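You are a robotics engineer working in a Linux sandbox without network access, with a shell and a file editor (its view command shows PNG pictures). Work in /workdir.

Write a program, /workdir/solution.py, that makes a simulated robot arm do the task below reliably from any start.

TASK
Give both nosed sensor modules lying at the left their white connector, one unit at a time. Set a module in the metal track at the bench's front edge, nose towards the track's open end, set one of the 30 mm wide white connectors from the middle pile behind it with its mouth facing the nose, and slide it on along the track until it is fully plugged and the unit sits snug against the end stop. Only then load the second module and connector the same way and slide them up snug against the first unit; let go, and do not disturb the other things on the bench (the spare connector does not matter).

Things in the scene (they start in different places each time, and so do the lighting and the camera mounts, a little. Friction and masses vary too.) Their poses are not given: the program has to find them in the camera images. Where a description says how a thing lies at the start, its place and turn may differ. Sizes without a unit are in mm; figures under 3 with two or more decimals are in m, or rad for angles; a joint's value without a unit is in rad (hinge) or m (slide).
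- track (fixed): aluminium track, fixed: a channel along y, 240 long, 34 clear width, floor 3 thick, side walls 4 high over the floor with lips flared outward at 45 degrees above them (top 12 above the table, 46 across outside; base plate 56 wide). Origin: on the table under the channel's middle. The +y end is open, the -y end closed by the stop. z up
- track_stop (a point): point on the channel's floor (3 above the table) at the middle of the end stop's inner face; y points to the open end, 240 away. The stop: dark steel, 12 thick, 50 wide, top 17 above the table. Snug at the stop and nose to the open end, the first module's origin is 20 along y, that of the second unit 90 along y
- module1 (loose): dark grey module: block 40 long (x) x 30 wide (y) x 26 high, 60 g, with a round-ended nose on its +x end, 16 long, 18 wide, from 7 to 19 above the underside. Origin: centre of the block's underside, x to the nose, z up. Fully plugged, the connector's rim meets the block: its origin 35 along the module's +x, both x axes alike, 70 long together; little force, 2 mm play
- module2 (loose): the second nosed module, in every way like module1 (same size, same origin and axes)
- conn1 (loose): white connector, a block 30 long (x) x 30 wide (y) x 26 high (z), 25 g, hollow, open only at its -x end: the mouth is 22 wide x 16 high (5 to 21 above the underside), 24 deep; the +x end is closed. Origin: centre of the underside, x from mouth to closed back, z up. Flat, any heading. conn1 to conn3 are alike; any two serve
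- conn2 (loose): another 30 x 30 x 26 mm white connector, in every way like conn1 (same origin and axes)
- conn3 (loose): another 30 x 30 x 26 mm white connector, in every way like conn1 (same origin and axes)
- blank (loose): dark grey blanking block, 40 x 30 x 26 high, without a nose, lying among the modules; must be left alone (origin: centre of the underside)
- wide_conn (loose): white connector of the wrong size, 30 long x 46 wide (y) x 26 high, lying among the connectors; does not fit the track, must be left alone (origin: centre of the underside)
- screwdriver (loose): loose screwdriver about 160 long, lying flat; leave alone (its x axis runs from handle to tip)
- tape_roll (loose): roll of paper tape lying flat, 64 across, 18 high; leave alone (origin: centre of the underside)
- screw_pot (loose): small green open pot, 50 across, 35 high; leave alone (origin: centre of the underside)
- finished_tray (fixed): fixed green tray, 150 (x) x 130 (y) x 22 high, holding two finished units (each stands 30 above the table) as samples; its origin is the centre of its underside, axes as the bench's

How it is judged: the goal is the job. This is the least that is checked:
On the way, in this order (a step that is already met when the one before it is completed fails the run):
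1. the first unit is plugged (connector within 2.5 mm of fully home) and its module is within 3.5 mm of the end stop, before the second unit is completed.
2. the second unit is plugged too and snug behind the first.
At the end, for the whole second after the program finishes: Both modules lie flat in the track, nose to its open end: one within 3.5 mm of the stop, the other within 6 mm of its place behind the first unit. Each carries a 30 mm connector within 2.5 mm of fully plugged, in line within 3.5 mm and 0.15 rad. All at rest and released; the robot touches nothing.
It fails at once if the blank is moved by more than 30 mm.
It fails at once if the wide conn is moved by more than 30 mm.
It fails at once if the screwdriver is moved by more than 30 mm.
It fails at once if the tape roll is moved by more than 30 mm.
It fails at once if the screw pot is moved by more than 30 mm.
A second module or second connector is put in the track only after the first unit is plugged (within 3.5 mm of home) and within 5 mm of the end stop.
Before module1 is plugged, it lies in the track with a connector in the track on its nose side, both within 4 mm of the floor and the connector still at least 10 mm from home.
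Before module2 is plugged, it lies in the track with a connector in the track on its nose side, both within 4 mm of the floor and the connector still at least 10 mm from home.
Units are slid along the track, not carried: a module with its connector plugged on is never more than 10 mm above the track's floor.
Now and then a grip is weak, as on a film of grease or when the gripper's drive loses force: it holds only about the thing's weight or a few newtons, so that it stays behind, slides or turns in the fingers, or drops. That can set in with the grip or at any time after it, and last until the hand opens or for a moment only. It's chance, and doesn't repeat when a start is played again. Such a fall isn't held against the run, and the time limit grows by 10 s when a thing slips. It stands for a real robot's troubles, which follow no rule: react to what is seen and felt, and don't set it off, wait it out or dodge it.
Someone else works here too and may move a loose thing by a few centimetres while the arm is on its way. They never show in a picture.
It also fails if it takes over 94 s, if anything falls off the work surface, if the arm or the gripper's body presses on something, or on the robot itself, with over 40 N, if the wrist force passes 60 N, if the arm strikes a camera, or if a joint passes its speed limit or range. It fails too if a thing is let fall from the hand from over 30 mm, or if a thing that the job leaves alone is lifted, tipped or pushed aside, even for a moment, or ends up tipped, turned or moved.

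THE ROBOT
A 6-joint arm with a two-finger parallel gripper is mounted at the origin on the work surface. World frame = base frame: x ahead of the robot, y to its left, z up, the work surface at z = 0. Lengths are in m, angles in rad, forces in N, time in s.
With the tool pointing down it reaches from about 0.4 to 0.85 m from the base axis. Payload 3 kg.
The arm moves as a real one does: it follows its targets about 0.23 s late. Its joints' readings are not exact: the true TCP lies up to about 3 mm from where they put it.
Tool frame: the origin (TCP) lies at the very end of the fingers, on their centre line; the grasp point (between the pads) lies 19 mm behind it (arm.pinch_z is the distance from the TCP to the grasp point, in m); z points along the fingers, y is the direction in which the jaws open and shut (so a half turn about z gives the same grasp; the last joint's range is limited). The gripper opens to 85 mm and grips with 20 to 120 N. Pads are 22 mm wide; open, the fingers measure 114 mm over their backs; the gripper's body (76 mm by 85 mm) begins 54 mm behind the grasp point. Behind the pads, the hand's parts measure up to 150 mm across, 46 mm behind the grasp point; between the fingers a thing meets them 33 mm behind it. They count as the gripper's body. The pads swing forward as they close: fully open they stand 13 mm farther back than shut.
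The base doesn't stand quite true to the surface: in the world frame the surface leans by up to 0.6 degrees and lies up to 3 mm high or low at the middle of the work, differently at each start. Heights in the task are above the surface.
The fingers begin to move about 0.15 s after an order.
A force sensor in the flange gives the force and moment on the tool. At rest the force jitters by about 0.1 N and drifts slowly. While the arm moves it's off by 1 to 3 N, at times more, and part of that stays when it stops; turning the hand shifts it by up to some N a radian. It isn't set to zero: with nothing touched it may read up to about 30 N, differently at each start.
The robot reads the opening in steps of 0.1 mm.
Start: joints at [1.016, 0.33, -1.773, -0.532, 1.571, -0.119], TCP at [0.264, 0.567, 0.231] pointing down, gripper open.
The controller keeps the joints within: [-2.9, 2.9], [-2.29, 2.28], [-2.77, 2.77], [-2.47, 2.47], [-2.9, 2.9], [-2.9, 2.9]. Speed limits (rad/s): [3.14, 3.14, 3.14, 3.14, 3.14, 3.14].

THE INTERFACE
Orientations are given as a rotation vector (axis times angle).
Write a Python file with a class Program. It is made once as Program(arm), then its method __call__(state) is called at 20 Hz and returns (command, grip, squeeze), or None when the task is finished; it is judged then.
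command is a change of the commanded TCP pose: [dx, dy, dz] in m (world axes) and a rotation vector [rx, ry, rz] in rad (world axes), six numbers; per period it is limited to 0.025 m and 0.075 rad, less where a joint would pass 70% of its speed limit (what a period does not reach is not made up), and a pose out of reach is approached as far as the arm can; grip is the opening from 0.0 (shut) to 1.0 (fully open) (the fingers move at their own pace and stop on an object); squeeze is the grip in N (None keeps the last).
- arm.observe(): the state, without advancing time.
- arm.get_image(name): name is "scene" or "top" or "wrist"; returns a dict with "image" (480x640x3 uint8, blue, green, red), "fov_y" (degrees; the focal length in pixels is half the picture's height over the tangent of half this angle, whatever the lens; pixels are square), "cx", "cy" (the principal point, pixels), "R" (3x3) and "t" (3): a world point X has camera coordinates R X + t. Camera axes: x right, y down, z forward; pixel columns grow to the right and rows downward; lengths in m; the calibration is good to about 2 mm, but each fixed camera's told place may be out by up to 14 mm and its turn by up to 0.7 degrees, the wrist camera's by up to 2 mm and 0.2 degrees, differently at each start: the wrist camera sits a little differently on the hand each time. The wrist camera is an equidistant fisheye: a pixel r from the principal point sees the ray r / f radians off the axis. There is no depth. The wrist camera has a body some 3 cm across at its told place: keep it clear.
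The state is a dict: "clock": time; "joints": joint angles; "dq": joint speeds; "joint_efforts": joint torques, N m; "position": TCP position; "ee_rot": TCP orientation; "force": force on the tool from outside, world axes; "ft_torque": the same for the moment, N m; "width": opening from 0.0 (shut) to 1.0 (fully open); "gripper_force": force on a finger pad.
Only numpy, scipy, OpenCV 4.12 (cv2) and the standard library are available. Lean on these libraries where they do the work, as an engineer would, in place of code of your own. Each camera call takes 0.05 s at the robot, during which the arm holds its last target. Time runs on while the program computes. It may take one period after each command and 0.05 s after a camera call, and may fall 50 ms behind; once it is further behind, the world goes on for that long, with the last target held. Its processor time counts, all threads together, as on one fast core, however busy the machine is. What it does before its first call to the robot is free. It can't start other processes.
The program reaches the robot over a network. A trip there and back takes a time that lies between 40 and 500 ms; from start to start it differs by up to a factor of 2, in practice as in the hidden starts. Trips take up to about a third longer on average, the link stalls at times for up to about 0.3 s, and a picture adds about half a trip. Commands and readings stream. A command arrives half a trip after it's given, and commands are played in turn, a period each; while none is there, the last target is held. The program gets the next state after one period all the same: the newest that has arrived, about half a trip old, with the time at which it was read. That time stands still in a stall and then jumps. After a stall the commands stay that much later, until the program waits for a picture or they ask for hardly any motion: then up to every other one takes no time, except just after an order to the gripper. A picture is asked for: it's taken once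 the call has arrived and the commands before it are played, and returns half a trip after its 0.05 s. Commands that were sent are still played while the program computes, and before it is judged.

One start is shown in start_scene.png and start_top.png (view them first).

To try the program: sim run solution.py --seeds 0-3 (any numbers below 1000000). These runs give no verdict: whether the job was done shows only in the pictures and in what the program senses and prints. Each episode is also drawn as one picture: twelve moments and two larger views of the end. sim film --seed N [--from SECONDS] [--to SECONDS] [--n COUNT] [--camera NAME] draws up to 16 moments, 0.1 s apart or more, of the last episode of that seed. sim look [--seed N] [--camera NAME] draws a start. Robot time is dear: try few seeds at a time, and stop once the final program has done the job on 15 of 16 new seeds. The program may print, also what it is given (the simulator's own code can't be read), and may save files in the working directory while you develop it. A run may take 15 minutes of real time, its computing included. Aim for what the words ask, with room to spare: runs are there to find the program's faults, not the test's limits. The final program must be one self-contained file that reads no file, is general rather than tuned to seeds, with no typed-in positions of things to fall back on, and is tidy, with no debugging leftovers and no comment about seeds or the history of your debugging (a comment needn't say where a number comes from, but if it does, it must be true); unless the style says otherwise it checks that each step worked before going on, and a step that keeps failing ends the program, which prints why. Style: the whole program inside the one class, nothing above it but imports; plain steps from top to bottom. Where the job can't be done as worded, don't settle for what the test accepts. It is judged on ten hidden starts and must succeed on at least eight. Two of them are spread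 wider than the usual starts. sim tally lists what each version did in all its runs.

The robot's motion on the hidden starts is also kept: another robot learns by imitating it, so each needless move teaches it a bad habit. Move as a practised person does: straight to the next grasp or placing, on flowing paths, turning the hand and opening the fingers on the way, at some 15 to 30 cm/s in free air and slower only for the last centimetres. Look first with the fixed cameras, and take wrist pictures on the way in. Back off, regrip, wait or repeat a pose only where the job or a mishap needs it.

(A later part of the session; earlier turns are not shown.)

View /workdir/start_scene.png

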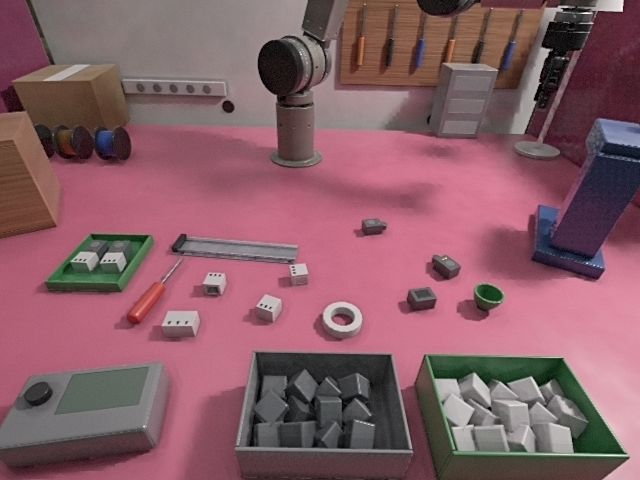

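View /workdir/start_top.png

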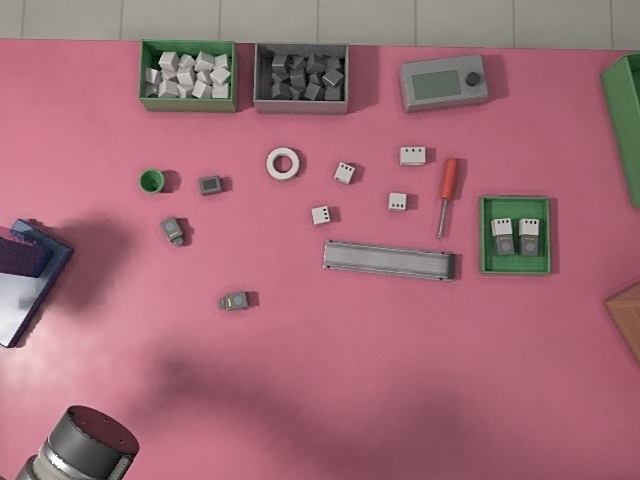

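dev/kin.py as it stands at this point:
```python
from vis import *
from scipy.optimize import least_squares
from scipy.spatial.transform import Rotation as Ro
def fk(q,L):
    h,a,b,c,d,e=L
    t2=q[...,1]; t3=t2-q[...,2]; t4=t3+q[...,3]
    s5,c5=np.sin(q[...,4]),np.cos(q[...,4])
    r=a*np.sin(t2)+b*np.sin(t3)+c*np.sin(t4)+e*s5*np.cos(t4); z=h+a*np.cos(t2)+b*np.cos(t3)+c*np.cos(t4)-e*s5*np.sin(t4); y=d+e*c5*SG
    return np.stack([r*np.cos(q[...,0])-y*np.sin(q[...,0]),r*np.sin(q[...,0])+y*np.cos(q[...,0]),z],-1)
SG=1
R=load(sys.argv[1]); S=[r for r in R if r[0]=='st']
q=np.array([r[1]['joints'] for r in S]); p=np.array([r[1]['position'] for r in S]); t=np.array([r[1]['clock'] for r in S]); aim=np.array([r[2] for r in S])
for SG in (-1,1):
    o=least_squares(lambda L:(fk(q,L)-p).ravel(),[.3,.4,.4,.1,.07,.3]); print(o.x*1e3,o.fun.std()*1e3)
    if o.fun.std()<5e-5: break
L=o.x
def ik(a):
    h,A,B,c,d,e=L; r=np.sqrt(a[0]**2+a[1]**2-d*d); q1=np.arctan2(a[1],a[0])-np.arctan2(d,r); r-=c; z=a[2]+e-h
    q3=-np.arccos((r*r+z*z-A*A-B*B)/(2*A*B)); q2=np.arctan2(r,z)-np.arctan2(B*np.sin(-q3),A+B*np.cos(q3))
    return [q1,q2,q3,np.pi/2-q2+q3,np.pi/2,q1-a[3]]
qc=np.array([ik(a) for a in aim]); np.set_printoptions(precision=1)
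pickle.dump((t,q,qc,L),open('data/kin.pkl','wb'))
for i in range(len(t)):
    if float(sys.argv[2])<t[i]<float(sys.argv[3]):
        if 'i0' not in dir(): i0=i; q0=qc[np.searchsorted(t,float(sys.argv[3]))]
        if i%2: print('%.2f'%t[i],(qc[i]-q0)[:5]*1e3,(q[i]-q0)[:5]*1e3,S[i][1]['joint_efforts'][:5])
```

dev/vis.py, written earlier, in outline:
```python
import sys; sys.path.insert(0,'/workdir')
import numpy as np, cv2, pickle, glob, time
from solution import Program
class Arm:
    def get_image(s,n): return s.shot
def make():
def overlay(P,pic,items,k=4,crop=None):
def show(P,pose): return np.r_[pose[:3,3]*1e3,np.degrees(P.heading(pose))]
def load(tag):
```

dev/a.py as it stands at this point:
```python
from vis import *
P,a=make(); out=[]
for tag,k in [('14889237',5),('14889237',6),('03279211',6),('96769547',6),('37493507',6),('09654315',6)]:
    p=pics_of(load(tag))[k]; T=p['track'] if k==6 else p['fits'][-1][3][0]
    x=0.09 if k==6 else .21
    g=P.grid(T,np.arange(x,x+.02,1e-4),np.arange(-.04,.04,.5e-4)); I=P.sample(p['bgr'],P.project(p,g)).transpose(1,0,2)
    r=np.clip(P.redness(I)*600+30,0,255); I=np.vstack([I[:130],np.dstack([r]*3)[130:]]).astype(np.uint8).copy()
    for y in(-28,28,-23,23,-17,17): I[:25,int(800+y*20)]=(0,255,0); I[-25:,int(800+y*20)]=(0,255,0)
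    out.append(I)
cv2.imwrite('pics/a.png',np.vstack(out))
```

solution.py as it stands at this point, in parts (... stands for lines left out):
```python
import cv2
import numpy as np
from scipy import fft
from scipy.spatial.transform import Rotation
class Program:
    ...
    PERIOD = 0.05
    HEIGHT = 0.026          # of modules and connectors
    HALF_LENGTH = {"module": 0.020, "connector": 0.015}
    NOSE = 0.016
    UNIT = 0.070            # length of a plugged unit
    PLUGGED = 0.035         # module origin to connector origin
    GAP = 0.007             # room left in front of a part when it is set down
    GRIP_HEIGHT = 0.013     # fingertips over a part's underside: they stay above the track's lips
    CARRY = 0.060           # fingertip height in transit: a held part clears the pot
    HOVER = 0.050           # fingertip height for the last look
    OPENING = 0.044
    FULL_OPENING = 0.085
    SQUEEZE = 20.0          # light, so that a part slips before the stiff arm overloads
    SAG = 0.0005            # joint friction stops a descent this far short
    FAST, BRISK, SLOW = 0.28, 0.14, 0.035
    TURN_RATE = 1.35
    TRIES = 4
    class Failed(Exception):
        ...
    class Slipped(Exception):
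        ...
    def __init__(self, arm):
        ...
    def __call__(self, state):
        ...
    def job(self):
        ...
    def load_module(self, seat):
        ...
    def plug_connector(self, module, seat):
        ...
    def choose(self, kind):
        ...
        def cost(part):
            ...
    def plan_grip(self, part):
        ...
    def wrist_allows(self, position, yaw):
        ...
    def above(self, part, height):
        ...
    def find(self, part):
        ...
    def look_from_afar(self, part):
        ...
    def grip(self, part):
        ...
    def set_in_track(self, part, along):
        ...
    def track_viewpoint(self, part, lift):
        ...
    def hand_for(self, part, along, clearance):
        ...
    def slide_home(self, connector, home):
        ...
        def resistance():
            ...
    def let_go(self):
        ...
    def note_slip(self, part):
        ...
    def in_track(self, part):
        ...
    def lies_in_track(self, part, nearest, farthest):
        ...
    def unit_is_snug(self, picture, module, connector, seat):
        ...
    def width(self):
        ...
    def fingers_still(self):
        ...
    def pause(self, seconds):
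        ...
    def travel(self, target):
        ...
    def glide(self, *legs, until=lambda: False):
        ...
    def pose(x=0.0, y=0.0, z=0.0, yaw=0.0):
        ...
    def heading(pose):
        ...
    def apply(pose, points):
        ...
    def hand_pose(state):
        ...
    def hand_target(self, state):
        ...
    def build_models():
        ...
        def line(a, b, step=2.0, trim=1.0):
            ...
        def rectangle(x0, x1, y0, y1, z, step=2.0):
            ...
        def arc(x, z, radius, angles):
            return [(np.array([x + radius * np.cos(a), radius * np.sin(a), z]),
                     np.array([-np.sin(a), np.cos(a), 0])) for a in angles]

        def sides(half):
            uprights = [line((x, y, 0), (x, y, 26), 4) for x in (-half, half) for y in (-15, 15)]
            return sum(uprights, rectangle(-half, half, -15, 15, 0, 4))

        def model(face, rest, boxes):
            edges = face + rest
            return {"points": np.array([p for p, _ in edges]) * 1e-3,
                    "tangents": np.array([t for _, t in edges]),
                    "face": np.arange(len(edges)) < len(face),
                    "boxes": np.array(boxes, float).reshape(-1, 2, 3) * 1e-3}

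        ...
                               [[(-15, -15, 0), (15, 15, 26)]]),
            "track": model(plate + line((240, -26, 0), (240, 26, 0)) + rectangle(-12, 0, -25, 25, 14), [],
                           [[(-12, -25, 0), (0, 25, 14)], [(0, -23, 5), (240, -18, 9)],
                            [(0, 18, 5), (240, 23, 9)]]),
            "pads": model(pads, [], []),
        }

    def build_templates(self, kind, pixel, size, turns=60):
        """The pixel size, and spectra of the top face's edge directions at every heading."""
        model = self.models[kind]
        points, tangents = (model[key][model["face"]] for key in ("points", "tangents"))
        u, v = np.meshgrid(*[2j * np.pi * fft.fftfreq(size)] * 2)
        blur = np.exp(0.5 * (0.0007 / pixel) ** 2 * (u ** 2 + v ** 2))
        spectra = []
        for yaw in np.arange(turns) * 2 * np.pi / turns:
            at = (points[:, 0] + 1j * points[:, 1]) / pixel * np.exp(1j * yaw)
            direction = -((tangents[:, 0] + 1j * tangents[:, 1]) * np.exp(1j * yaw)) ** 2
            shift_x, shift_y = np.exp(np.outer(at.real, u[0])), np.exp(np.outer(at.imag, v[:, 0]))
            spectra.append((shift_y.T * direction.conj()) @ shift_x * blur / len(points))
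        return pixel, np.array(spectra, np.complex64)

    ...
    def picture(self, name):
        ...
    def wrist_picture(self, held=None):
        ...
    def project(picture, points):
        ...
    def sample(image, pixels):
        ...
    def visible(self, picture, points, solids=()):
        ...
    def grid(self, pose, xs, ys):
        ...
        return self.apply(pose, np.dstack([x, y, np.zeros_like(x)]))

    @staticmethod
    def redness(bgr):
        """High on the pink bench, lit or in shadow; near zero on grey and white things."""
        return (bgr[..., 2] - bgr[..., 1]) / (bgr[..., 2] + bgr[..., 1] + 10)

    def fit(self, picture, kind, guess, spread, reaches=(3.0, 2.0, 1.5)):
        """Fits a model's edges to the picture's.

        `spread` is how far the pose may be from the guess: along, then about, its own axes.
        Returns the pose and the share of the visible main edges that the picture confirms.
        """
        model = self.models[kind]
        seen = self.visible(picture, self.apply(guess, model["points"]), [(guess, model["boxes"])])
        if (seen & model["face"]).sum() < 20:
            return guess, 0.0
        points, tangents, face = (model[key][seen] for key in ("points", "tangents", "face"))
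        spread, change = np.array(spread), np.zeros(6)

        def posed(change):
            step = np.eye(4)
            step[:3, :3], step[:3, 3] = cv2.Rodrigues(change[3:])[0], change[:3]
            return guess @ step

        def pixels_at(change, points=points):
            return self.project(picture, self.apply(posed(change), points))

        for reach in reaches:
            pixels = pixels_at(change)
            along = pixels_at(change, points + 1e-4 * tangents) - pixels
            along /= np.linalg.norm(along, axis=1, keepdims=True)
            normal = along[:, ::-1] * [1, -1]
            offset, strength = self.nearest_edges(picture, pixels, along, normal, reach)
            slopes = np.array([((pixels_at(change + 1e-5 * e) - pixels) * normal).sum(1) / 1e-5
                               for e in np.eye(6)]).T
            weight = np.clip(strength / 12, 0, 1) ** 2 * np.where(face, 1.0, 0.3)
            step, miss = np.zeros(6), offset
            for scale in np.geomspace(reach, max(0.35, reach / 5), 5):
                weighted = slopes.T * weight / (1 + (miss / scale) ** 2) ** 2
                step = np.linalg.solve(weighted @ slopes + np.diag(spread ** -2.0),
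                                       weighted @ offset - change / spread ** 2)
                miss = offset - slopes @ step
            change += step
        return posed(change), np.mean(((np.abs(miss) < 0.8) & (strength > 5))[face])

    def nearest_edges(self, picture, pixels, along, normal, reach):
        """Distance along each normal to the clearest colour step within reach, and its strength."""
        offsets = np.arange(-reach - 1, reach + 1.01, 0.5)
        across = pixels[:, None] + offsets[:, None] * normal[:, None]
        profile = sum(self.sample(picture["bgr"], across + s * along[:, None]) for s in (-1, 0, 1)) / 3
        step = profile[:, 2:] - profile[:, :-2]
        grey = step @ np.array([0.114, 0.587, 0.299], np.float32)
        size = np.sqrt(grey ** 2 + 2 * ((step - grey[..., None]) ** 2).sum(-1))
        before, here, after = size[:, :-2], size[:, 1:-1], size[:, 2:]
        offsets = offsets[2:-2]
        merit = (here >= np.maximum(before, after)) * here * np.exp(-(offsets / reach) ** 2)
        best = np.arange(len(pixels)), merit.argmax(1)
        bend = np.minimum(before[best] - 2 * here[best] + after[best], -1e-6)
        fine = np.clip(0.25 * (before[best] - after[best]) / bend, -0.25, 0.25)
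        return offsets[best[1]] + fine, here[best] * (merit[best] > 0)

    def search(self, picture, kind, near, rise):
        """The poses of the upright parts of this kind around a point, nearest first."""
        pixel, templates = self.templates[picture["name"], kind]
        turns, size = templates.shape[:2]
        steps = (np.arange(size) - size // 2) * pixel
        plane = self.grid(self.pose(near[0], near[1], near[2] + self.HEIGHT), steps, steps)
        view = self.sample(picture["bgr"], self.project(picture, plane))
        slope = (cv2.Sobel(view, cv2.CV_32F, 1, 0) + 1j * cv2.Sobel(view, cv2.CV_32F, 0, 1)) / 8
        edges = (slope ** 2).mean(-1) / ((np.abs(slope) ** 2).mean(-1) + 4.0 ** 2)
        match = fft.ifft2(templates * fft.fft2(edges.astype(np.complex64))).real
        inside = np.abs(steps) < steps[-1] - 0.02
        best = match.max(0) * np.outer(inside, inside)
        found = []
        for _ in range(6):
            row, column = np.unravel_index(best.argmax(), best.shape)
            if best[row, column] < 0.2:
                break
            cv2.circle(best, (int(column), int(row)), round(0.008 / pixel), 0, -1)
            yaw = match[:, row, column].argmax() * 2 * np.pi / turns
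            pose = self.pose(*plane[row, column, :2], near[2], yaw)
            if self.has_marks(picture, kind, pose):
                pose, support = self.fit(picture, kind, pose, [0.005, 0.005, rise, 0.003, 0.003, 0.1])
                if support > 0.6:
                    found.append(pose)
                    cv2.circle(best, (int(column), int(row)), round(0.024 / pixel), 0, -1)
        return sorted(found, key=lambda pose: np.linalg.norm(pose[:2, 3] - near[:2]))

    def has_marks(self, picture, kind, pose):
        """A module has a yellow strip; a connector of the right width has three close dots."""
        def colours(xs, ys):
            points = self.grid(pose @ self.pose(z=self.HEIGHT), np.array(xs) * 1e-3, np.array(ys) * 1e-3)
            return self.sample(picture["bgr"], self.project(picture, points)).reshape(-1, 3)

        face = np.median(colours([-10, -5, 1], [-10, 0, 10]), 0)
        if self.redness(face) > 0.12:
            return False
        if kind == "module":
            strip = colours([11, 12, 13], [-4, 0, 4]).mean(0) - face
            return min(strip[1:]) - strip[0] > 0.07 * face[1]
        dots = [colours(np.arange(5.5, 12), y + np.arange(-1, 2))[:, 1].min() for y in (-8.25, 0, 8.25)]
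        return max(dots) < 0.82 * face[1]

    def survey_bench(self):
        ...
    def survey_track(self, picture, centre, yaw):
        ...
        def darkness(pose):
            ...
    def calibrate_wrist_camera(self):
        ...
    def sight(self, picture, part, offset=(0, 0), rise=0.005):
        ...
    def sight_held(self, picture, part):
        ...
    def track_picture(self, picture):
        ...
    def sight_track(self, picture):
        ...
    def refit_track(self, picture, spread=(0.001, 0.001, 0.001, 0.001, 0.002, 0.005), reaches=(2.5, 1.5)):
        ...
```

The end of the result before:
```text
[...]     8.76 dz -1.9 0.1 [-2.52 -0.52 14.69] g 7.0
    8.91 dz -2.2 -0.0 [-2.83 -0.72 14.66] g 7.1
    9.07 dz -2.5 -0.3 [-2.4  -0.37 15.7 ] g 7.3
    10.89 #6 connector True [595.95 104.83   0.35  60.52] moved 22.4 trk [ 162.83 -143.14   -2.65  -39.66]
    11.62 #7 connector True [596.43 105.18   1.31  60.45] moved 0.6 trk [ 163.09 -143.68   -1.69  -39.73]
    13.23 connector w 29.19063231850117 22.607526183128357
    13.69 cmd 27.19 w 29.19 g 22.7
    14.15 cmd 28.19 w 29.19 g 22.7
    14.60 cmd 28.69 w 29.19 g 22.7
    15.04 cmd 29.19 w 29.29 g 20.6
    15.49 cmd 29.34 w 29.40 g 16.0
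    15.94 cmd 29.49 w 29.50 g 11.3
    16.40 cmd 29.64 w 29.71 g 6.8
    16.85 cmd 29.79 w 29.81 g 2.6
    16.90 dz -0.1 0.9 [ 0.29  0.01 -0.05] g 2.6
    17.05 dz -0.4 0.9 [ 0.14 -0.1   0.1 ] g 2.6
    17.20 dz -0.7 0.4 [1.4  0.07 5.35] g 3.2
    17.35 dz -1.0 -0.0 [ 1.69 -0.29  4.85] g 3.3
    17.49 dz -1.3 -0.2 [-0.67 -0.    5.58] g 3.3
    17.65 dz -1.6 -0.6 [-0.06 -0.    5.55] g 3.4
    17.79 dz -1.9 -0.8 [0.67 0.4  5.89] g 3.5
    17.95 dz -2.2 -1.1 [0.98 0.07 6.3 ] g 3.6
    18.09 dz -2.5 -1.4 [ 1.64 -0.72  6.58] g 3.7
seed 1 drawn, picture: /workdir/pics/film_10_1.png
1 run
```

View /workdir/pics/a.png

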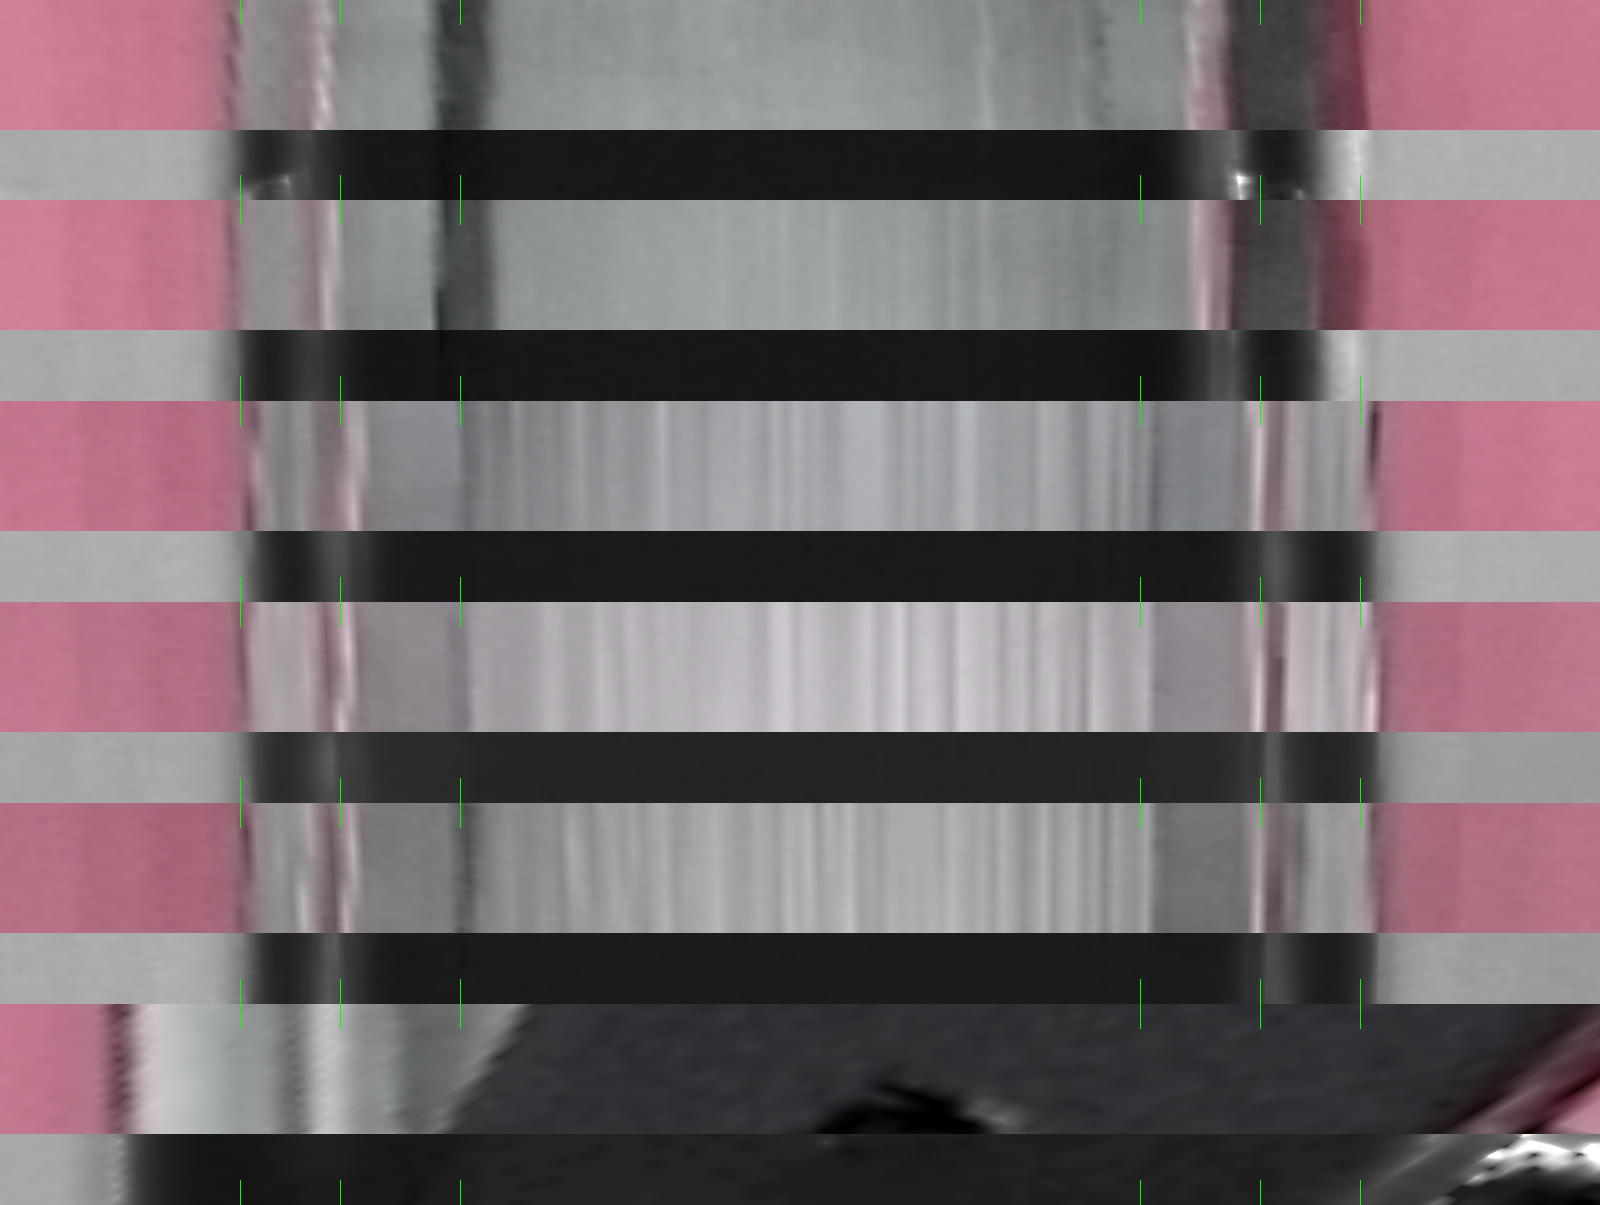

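```bash
cd /workdir; python3 dev/kin.py 03279211 0 0 >/dev/null; cat > dev/a.py <<'E'
from vis import *
from scipy.signal import lfilter
from scipy.optimize import least_squares
t,q,qc,L=pickle.load(open('data/kin.pkl','rb')); S=[r for r in load('03279211') if r[0]=='st']; tau=np.array([r[1]['joint_efforts'] for r in S]); dq=np.array([r[1]['dq'] for r in S])
# command i is issued when state i+1 is requested: use the next state's clock
tt=np.arange(0,t[-1],0.005); tc=np.r_[t[1:],t[-1]+.05]
def ref(j,d,T):
    u=qc[np.clip(np.searchsorted(tc,tt)-1,0,None),j]; a=0.005/T; y=lfilter([a],[1,a-1],u-u[0])+u[0]; return np.interp(t-d,tt,y)
im=np.full((1500,1800,3),255,np.uint8); t0,t1=10.5,19
for j in range(5):
    o=least_squares(lambda x:ref(j,*x)-q[:,j],[.08,.15],diff_step=1e-2); print(j,o.x*1e3,o.fun.std()*1e3)
    m=(t>t0)&(t<t1); X=(t[m]-t0)/(t1-t0)*1800; y0=150+300*j; cv2.line(im,(0,y0),(1800,y0),(0,0,0))
    for v,c in ((o.fun*1e3*15,(0,0,255)),((tau[:,j]-np.median(tau[m,j]))*3,(255,0,0)),(np.tanh(dq[:,j]*20)*100,(0,160,0))):
        cv2.polylines(im,[np.c_[X,y0-v[m]].astype(np.int32)],False,c,2)
cv2.imwrite('pics/a.png',im)
E
python3 dev/a.py
```

View /workdir/pics/a.png

```text
0 [169.65 202.51] 9.466913220986411
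1 [179.97 156.38] 8.734474755187332
2 [144.97 213.78] 18.058113589978838
3 [171.07 175.78] 13.470911259729101
4 [ 80. 150.] 1.3222589200092638
```

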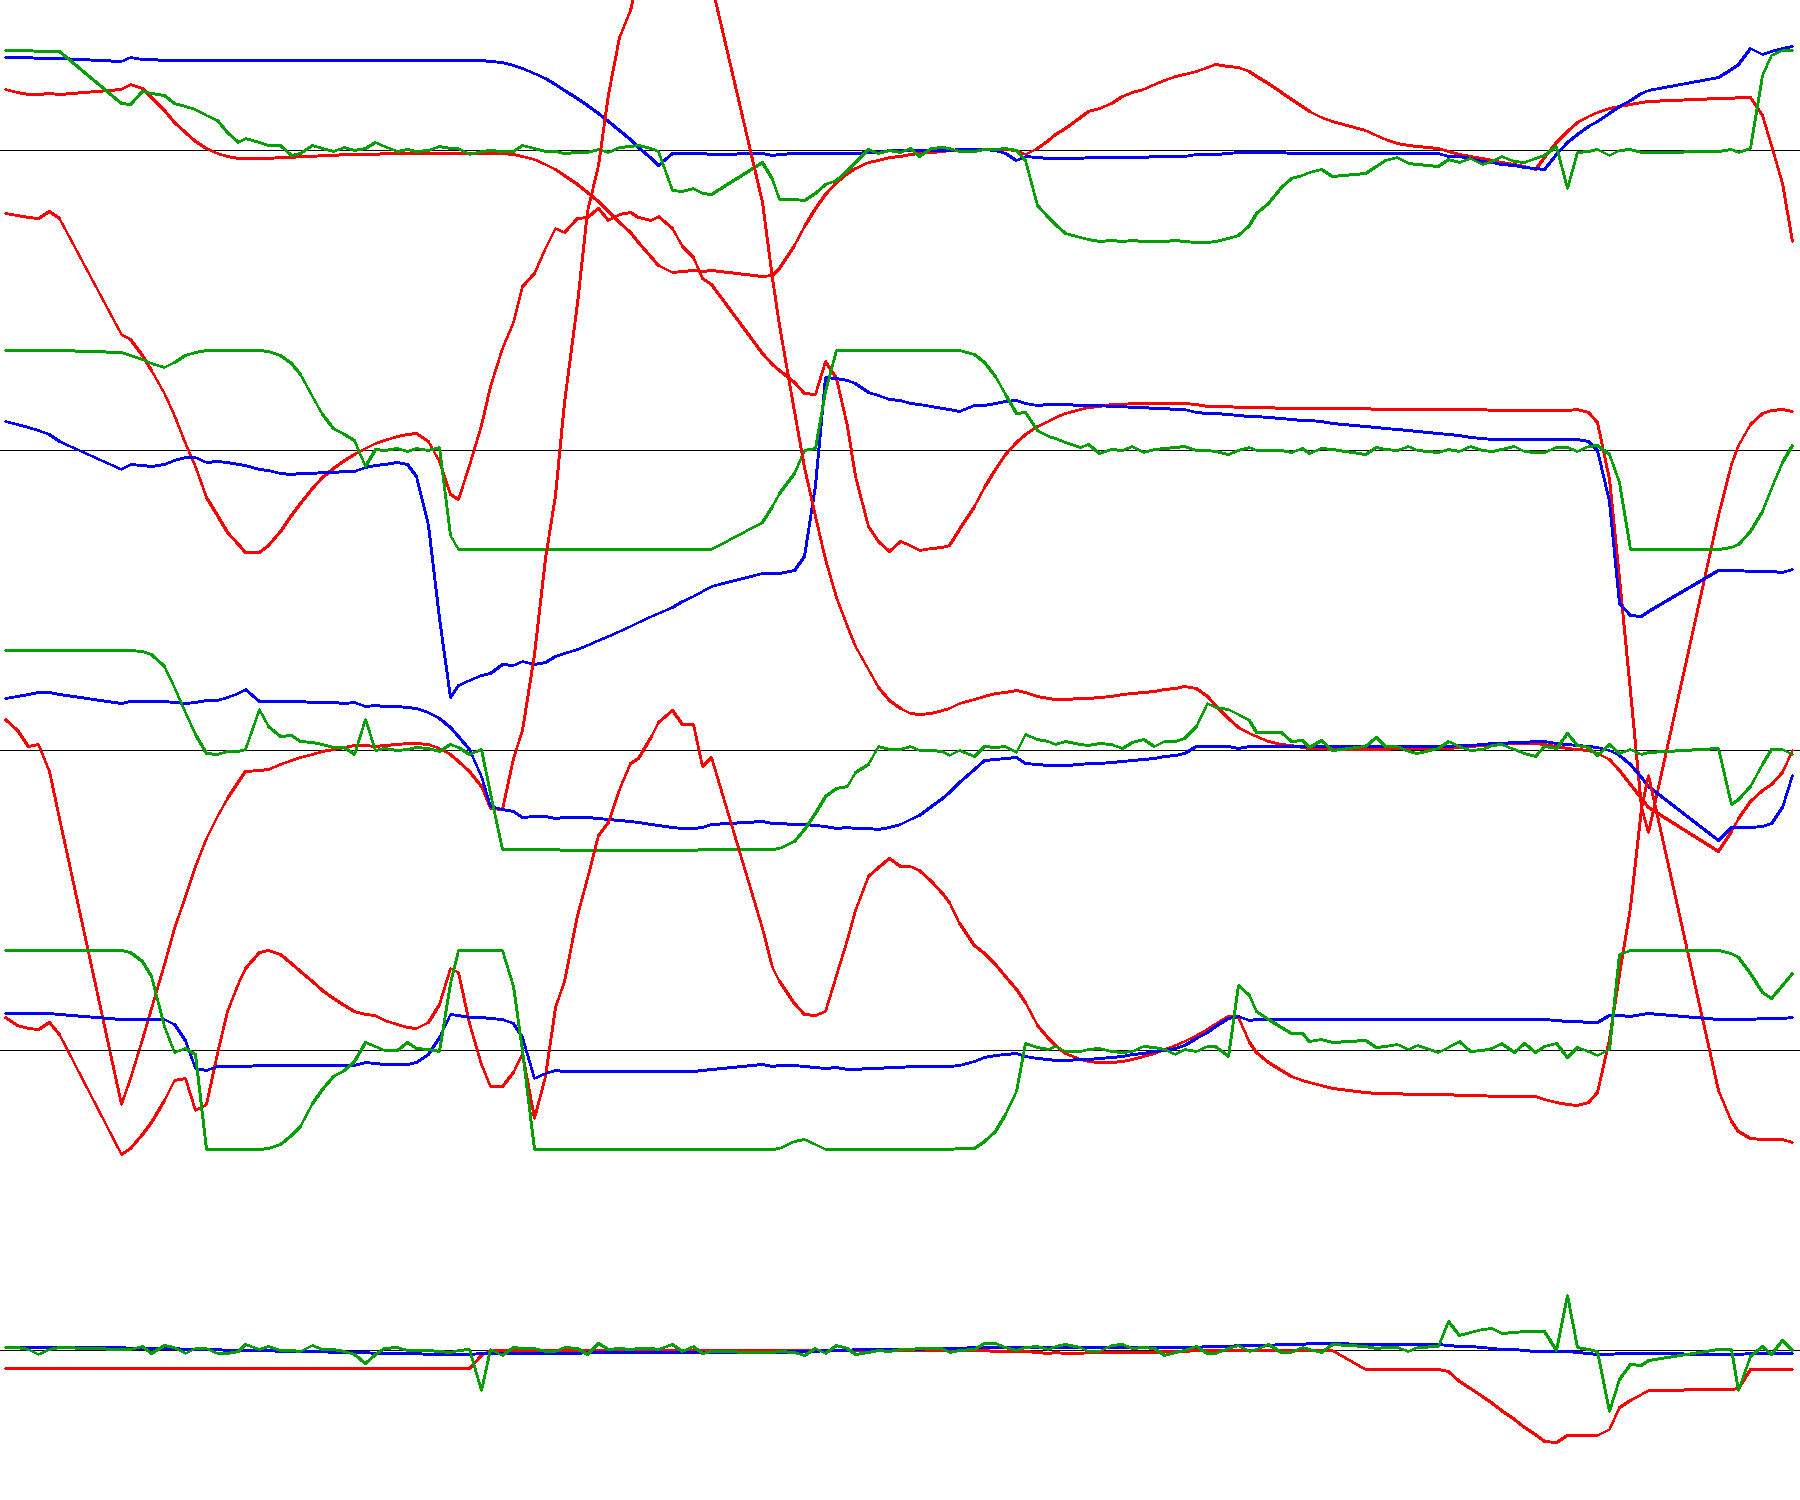

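```bash
cd /workdir; cat > dev/cal.py <<'E'
from vis import *
from scipy.optimize import least_squares
from scipy.sparse import lil_matrix
P,a=make()
obs={'module':[],'connector':[]}
for f in glob.glob('data/r_*.pkl'):
    D=pics_of(load(f))
    for k,p in D.items():
        if k<3: continue
        for ft in p['fits']:
            if ft[0] in obs and ft[3][1]>0.72: obs[ft[0]].append((f,k,p,ft[3][0]))
def ln(a,b,n):
    a,b=np.array(a,float),np.array(b,float); t=(b-a)/np.linalg.norm(b-a); s=np.linspace(.15,.85,n)[:,None]; return np.c_[a+s*(b-a),np.tile(t,(n,1))]
def rc(x0,x1,y0,y1,z,n,m):
    return np.vstack([ln((x0,y0,z),(x1,y0,z),n),ln((x1,y0,z),(x1,y1,z),m),ln((x1,y1,z),(x0,y1,z),n),ln((x0,y1,z),(x0,y0,z),m)])
def shape(kind,s):
    if kind=='module':
        an=np.arange(32)*np.pi/16; disc=np.c_[s[0]+s[1]*np.cos(an),s[1]*np.sin(an),an*0+s[2],-np.sin(an),np.cos(an),an*0]
        an=np.linspace(-1.5,1.5,10); nose=np.c_[s[7]+s[8]*np.cos(an),s[8]*np.sin(an),an*0+19,-np.sin(an),np.cos(an),an*0]
        G=[rc(-19.75,19.75,-14.75,14.75,25.75,12,10),disc,rc(s[3]-s[4],s[3]+s[4],-s[5],s[5],s[6],2,8),nose]
    else: G=[rc(-15,15,-15,15,26,10,10)]+[rc(s[0]-s[1],s[0]+s[1],y*s[2]-s[3],y*s[2]+s[3],s[4],3,2) for y in(-1,0,1)]
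    g=np.concatenate([[i]*len(x) for i,x in enumerate(G)]); G=np.vstack(G); return G[:,:3]*1e-3,G[:,3:],g
for kind,s in (('module',[-4.5,8,26.3,12,2,8,26.3,27,9]),('connector',[8.6,3,8.25,2,26.2])):
    O=obs[kind]; s=np.array(s,float); n=len(s); x=np.r_[s,np.zeros(4*len(O))]
    def pix(x,i,d=0):
        pts,tan,g=shape(kind,x[:n]); v=x[n+4*i:n+4*i+4]; return P.project(O[i][2],P.apply(O[i][3]@P.pose(*v[:3]*1e-3,v[3]*.01),pts+d*tan))
    for it in range(3):
        C=[]
        for i in range(len(O)):
            u=pix(x,i); al=pix(x,i,1e-4)-u; al/=np.linalg.norm(al,axis=1,keepdims=True); no=al[:,::-1]*[1,-1]
            off,st=P.nearest_edges(O[i][2],u,al,no,2.0); vis=P.visible(O[i][2],P.apply(O[i][3],shape(kind,x[:n])[0]),[(O[i][3],P.models[kind]['boxes'])])
            C.append((u+off[:,None]*no,no,np.clip(st/12,0,1)*vis))
        m=len(u); sp=lil_matrix((m*len(O),len(x))); sp[:,:n]=1
        for i in range(len(O)): sp[m*i:m*i+m,n+4*i:n+4*i+4]=1
        o=least_squares(lambda x:np.concatenate([((pix(x,i)-c[0])*c[1]).sum(1)*c[2] for i,c in enumerate(C)]),x,jac_sparsity=sp,loss='cauchy',f_scale=.4,max_nfev=15); x=o.x
        g=shape(kind,s)[2]; r=np.abs(o.fun.reshape(-1,m)); print(kind,len(O),x[:n],[round(r[:,g==k].mean(),2) for k in range(g.max()+1)])
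E
python3 dev/cal.py
```

```text
module 36 [-4.19  8.15 26.49 11.99  1.87  7.66 26.39 26.9   8.93] [np.float64(0.38), np.float64(0.21), np.float64(0.27), np.float64(0.42)]
module 36 [-4.15  8.15 26.57 12.02  1.86  7.66 26.43 26.87  8.94] [np.float64(0.38), np.float64(0.2), np.float64(0.26), np.float64(0.42)]
module 36 [-4.13  8.15 26.61 12.02  1.86  7.66 26.44 26.85  8.95] [np.float64(0.38), np.float64(0.19), np.float64(0.26), np.float64(0.43)]
connector 25 [ 8.93  2.93  8.4   1.92 26.08] [np.float64(0.33), np.float64(0.32), np.float64(0.25), np.float64(0.26)]
connector 25 [ 8.98  2.93  8.42  1.93 26.  ] [np.float64(0.33), np.float64(0.31), np.float64(0.23), np.float64(0.26)]
connector 25 [ 9.    2.93  8.41  1.93 25.97] [np.float64(0.33), np.float64(0.31), np.float64(0.23), np.float64(0.26)]
```

```bash
cd /workdir; python3 - <<'E'
s=open('solution.py').read()
a=s.index("        def model(face"); b=s.index("    def build_templates")
s=s[:a]+'''        def model(boxes=(), **groups):
            edges = [(*edge, name) for name, group in groups.items() for edge in group]
            points, tangents, names = (np.array(column) for column in zip(*edges))
            return {"points": points * 1e-3, "tangents": tangents, "group": names,
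                    "weights": np.array([{"marks": 1.0, "side": 0.2}.get(name, 0.4) for name in names]),
                    "boxes": np.reshape(boxes, (-1, 2, 3)) * 1e-3}

        disc = arc(-4.1, 26.6, 8.15, np.arange(32) * np.pi / 16)
        strip = rectangle(10.15, 13.85, -7.65, 7.65, 26.4, 1.5)
        nose = (arc(26.9, 19, 8.95, np.linspace(-1.5, 1.5, 12))
                + line((21, -9, 19), (27, -9, 19)) + line((21, 9, 19), (27, 9, 19)))
        dots = sum((rectangle(6.07, 11.93, y - 1.93, y + 1.93, 26, 1.3) for y in (-8.4, 0, 8.4)), [])
        plate = (line((-10, -28, 0), (238, -28, 0), 3) + line((240, -26, 0), (240, 26, 0))
                 + line((238, 28, 0), (-10, 28, 0), 3))
        pads = sum((line((-6, y, -15), (8, y, -15), 1) + line((-10, y, -19), (-10, y, -36), 1)
                    + line((10.1, y * 1.03, -15), (10.1, y * 1.15, -15), 0.7, 0.3)
                    for y in (-42.5, 42.5)), [])
        return {
            "module": model([[(-20, -15, 0), (20, 15, 26)], [(20, -9, 7), (33, 9, 19)]], marks=disc + strip,
                            top=rectangle(-19.75, 19.75, -14.75, 14.75, 25.75), side=nose + sides(20)),
            "connector": model([[(-15, -15, 0), (15, 15, 26)]], marks=dots,
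                               top=rectangle(-15, 15, -15, 15, 26), side=sides(15)),
            "track": model([[(-12, -25, 0), (0, 25, 14)], [(0, -23, 5), (240, -18, 9)], [(0, 18, 5), (240, 23, 9)]],
                           outline=plate, top=rectangle(-12, 0, -25, 25, 14)),
            "pads": model(top=pads),
        }

'''+s[b:]
s=s.replace('model[key][model["face"]]','model[key][model["group"] != "side"]')
a=s.index("    def fit("); b=s.index("    def search(")
s=s[:a]+'''    def fit(self, picture, kind, guess, spread, reaches=(3.0, 2.0, 1.5)):
        """Fits a model's edges to the picture's, looking a shrinking number of pixels around.

        `spread` is how far the pose may be from the guess: along, then about, its own axes.
        Returns the pose and the weighted share of the visible edges that the picture confirms.
        """
        model = self.models[kind]
        seen = self.visible(picture, self.apply(guess, model["points"]), [(guess, model["boxes"])])
        points, tangents, group, weights = (model[key][seen] for key in ("points", "tangents", "group", "weights"))
        if np.sum(group != "side") < 30:
            return guess, 0.0
        spread, change = np.array(spread), np.zeros(6)

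        def posed(change):
            step = np.eye(4)
            step[:3, :3], step[:3, 3] = cv2.Rodrigues(change[3:])[0], change[:3]
            return guess @ step

        def pixels_at(change, points=points):
            return self.project(picture, self.apply(posed(change), points))

        for reach in reaches:
            pixels = pixels_at(change)
            along = pixels_at(change, points + 1e-4 * tangents) - pixels
            along /= np.linalg.norm(along, axis=1, keepdims=True)
            normal = along[:, ::-1] * [1, -1]
            offset, strength = self.nearest_edges(picture, pixels, along, normal, reach, group == "outline")
            slopes = np.array([((pixels_at(change + 1e-5 * e) - pixels) * normal).sum(1) / 1e-5
                               for e in np.eye(6)]).T
            trust = np.clip(strength / 12, 0, 1) ** 2 * weights
            miss = offset
            for scale in np.geomspace(reach, max(0.5, reach / 4), 5):
                weighted = slopes.T * trust / (1 + (miss / scale) ** 2) ** 2
                step = np.linalg.solve(weighted @ slopes + np.diag(spread ** -2.0),
                                       weighted @ offset - change / spread ** 2)
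                miss = offset - slopes @ step
            change += step
        return posed(change), np.average((np.abs(miss) < 0.8) & (strength > 4), weights=weights)

    def nearest_edges(self, picture, pixels, along, normal, reach, outline):
        """Distance along each normal to the clearest edge within reach, and its strength.

        An outline (counter-clockwise) is sought where the bench's colour ends, so shadows don't count.
        """
        offsets = np.arange(-reach - 1, reach + 1.01, 0.5)
        across = pixels[:, None] + offsets[:, None] * normal[:, None]

        def steps_in(image):
            profile = sum(self.sample(image, across + s * along[:, None]) for s in (-1, 0, 1)) / 3
            return profile[:, 2:] - profile[:, :-2]

        step = steps_in(picture["bgr"])
        grey = step @ np.array([0.114, 0.587, 0.299], np.float32)
        size = np.sqrt(grey ** 2 + 2 * ((step - grey[..., None]) ** 2).sum(-1))
        if outline.any():
            green, red = picture["bgr"][..., 1], picture["bgr"][..., 2]
            bench_ratio = np.median(green[::8, ::8] / (red[::8, ::8] + 1))
            not_bench = cv2.GaussianBlur(green - bench_ratio * red, (0, 0), 1.0)
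            size[outline] = 2 * np.maximum(steps_in(not_bench), 0)[outline]
        before, here, after = size[:, :-2], size[:, 1:-1], size[:, 2:]
        offsets = offsets[2:-2]
        merit = (here >= np.maximum(before, after)) * here * np.exp(-(offsets / reach) ** 2)
        best = np.arange(len(pixels)), merit.argmax(1)
        bend = np.minimum(before[best] - 2 * here[best] + after[best], -1e-6)
        fine = np.clip(0.25 * (before[best] - after[best]) / bend, -0.25, 0.25)
        return offsets[best[1]] + fine, here[best] * (merit[best] > 0)

'''+s[b:]
s=s.replace("np.arange(5.5, 12), y + np.arange(-1, 2))[:, 1].min() for y in (-8.25, 0, 8.25)","np.arange(6, 13), y + np.arange(-1, 2))[:, 1].min() for y in (-8.4, 0, 8.4)")
open('solution.py','w').write(s)
E
cat > dev/ev.py <<'E'
from vis import *
P,a=make()
for f in sorted(glob.glob('data/r_*.pkl')):
    D=pics_of(load(f)); print(f); line={}
    for k,p in D.items():
        if k<3: continue
        done=set()
        for ft in p['fits']:
            kind,guess,args,(pose,sup),solids=ft
            if sup<0.55 or kind in done: continue
            done.add(kind); q=dict(p); q['solids']=solids
            if kind=='track':
                r,s=P.fit(q,kind,pose,[.004,.004,.006,.003,.004,.02],(4,3,2,1.5))
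                if 'T' not in line: T0=r
                d=np.linalg.inv(T0)@r@P.pose(.07); line.setdefault('T',[]).append('#%d(%.1f %.1f z%.1f s%.2f)'%(k,d[0,3]*1e3-70,d[1,3]*1e3,(r@P.pose(.07))[2,3]*1e3,s))
            elif args[0][1]==0.0005:
                r,s=P.fit(q,kind,pose,args[0]); h=np.linalg.inv(p['hand'])@r; g=np.linalg.inv(p['hand'])@guess
                line.setdefault('P',[]).append('#%d held(z%.1f, base%.1f sl%.3f s%.2f)'%(k,h[2,3]*1e3,lastz-(h[2,3]-g[2,3]+lastold-lastz*0)*0,h[2,0],s) if 0 else '#%d H(%.1f sl%.0f s%.2f)'%(k,(lastold-(h[2,3]-g[2,3]))*1e3,h[2,0]*1e3,s))
            else:
                r,s=P.fit(q,kind,pose,[.005,.005,.008,.003,.003,.1]); lastold=pose[2,3]; lastz=0
                line.setdefault('P',[]).append('#%d %s(%.1f s%.2f)'%(k,kind[0],r[2,3]*1e3,s))
    for v in line.values(): print('   ',' '.join(v))
E
python3 dev/ev.py
```

```text
data/r_03279211.pkl
    #3 m(1.9 s0.97) #4 m(1.5 s0.96) #6 H(1.9 sl11 s0.96) #7 m(1.7 s0.90) #8 c(-1.0 s0.74) #9 H(-1.6 sl-7 s0.89) #10 c(2.7 s0.89) #10 m(2.4 s0.89) #11 m(1.6 s0.78) #12 m(1.4 s0.92) #13 H(1.3 sl-3 s0.96) #14 m(1.1 s0.89) #15 c(-0.2 s0.61) #16 H(-1.1 sl8 s0.93) #17 c(1.7 s0.95) #17 m(0.7 s0.83) #18 c(0.4 s0.88) #19 c(1.6 s0.92) #19 m(0.6 s0.83) #20 c(1.4 s0.93) #21 c(0.6 s0.82) #21 m(2.7 s0.82) #22 c(1.3 s0.88) #23 c(0.6 s0.88) #23 m(1.8 s0.90)
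    #5(0.0 0.0 z0.9 s0.94) #6(-0.0 0.3 z0.1 s0.98) #9(0.3 0.6 z2.5 s0.95) #13(0.3 0.2 z0.8 s0.90) #16(-0.6 1.1 z1.9 s0.99)
data/r_09654315.pkl
    #3 m(-1.6 s0.89) #4 m(-1.2 s0.92) #6 c(-0.4 s0.99) #7 c(0.2 s0.99)
data/r_14889237.pkl
    #3 m(-2.6 s0.92) #4 m(-2.3 s0.95) #6 H(-0.2 sl2 s0.94) #7 m(0.4 s0.89) #8 m(0.3 s0.87) #9 H(-0.4 sl11 s0.94) #10 m(0.6 s0.88) #11 m(0.8 s0.89) #12 H(-0.3 sl10 s0.91) #13 m(0.4 s0.89) #14 m(0.2 s0.88) #15 H(-0.2 sl9 s0.94) #16 m(0.9 s0.93)
    #5(-0.0 0.0 z1.9 s0.95) #6(0.3 0.1 z1.1 s1.00) #9(0.3 0.1 z1.1 s0.98) #12(0.3 0.1 z1.2 s0.96) #15(0.3 0.1 z1.0 s0.96)
data/r_37493507.pkl
    #3 m(-1.7 s0.89) #4 m(-2.0 s0.93) #6 H(-2.4 sl16 s0.95) #7 m(-0.2 s0.88) #8 c(-2.7 s0.91) #9 H(-3.2 sl-14 s0.91) #10 c(-0.9 s0.95) #10 m(-0.1 s0.90) #11 m(-1.2 s0.89) #12 H(-1.5 sl27 s0.90) #13 m(-1.0 s0.87) #14 c(-0.8 s0.95) #15 H(-0.8 sl-18 s0.98)
    #5(0.0 0.0 z-3.0 s0.94) #6(-0.1 0.5 z-3.0 s1.00) #9(0.4 0.3 z-2.4 s0.98) #12(0.4 0.2 z-2.7 s0.96) #15(-0.2 0.1 z-2.5 s0.96)
data/r_96769547.pkl
    #3 m(3.9 s0.89) #4 m(4.4 s0.92) #6 H(3.1 sl23 s0.96) #7 m(7.6 s0.93) #8 c(3.5 s0.95) #9 H(2.6 sl-4 s0.97) #10 c(6.0 s0.92) #10 m(5.8 s0.80) #11 c(6.9 s0.89) #12 c(7.1 s0.91) #12 m(6.5 s0.76) #13 c(6.5 s0.95) #14 c(6.6 s0.94) #14 m(5.9 s0.79) #16 m(2.5 s0.96) #17 m(2.1 s0.97) #18 H(2.3 sl3 s0.90) #19 m(4.9 s0.81) #20 c(3.8 s0.92) #21 H(2.6 sl-4 s0.94) #22 c(7.3 s0.96) #22 m(7.7 s0.87) #23 c(7.9 s0.94)
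    #5(-0.0 -0.0 z4.7 s0.96) #6(-0.2 0.5 z4.8 s1.00) #9(-1.3 0.3 z5.9 s0.97) #18(-1.5 0.1 z5.6 s0.97) #21(-0.0 -0.2 z4.6 s0.96)
```

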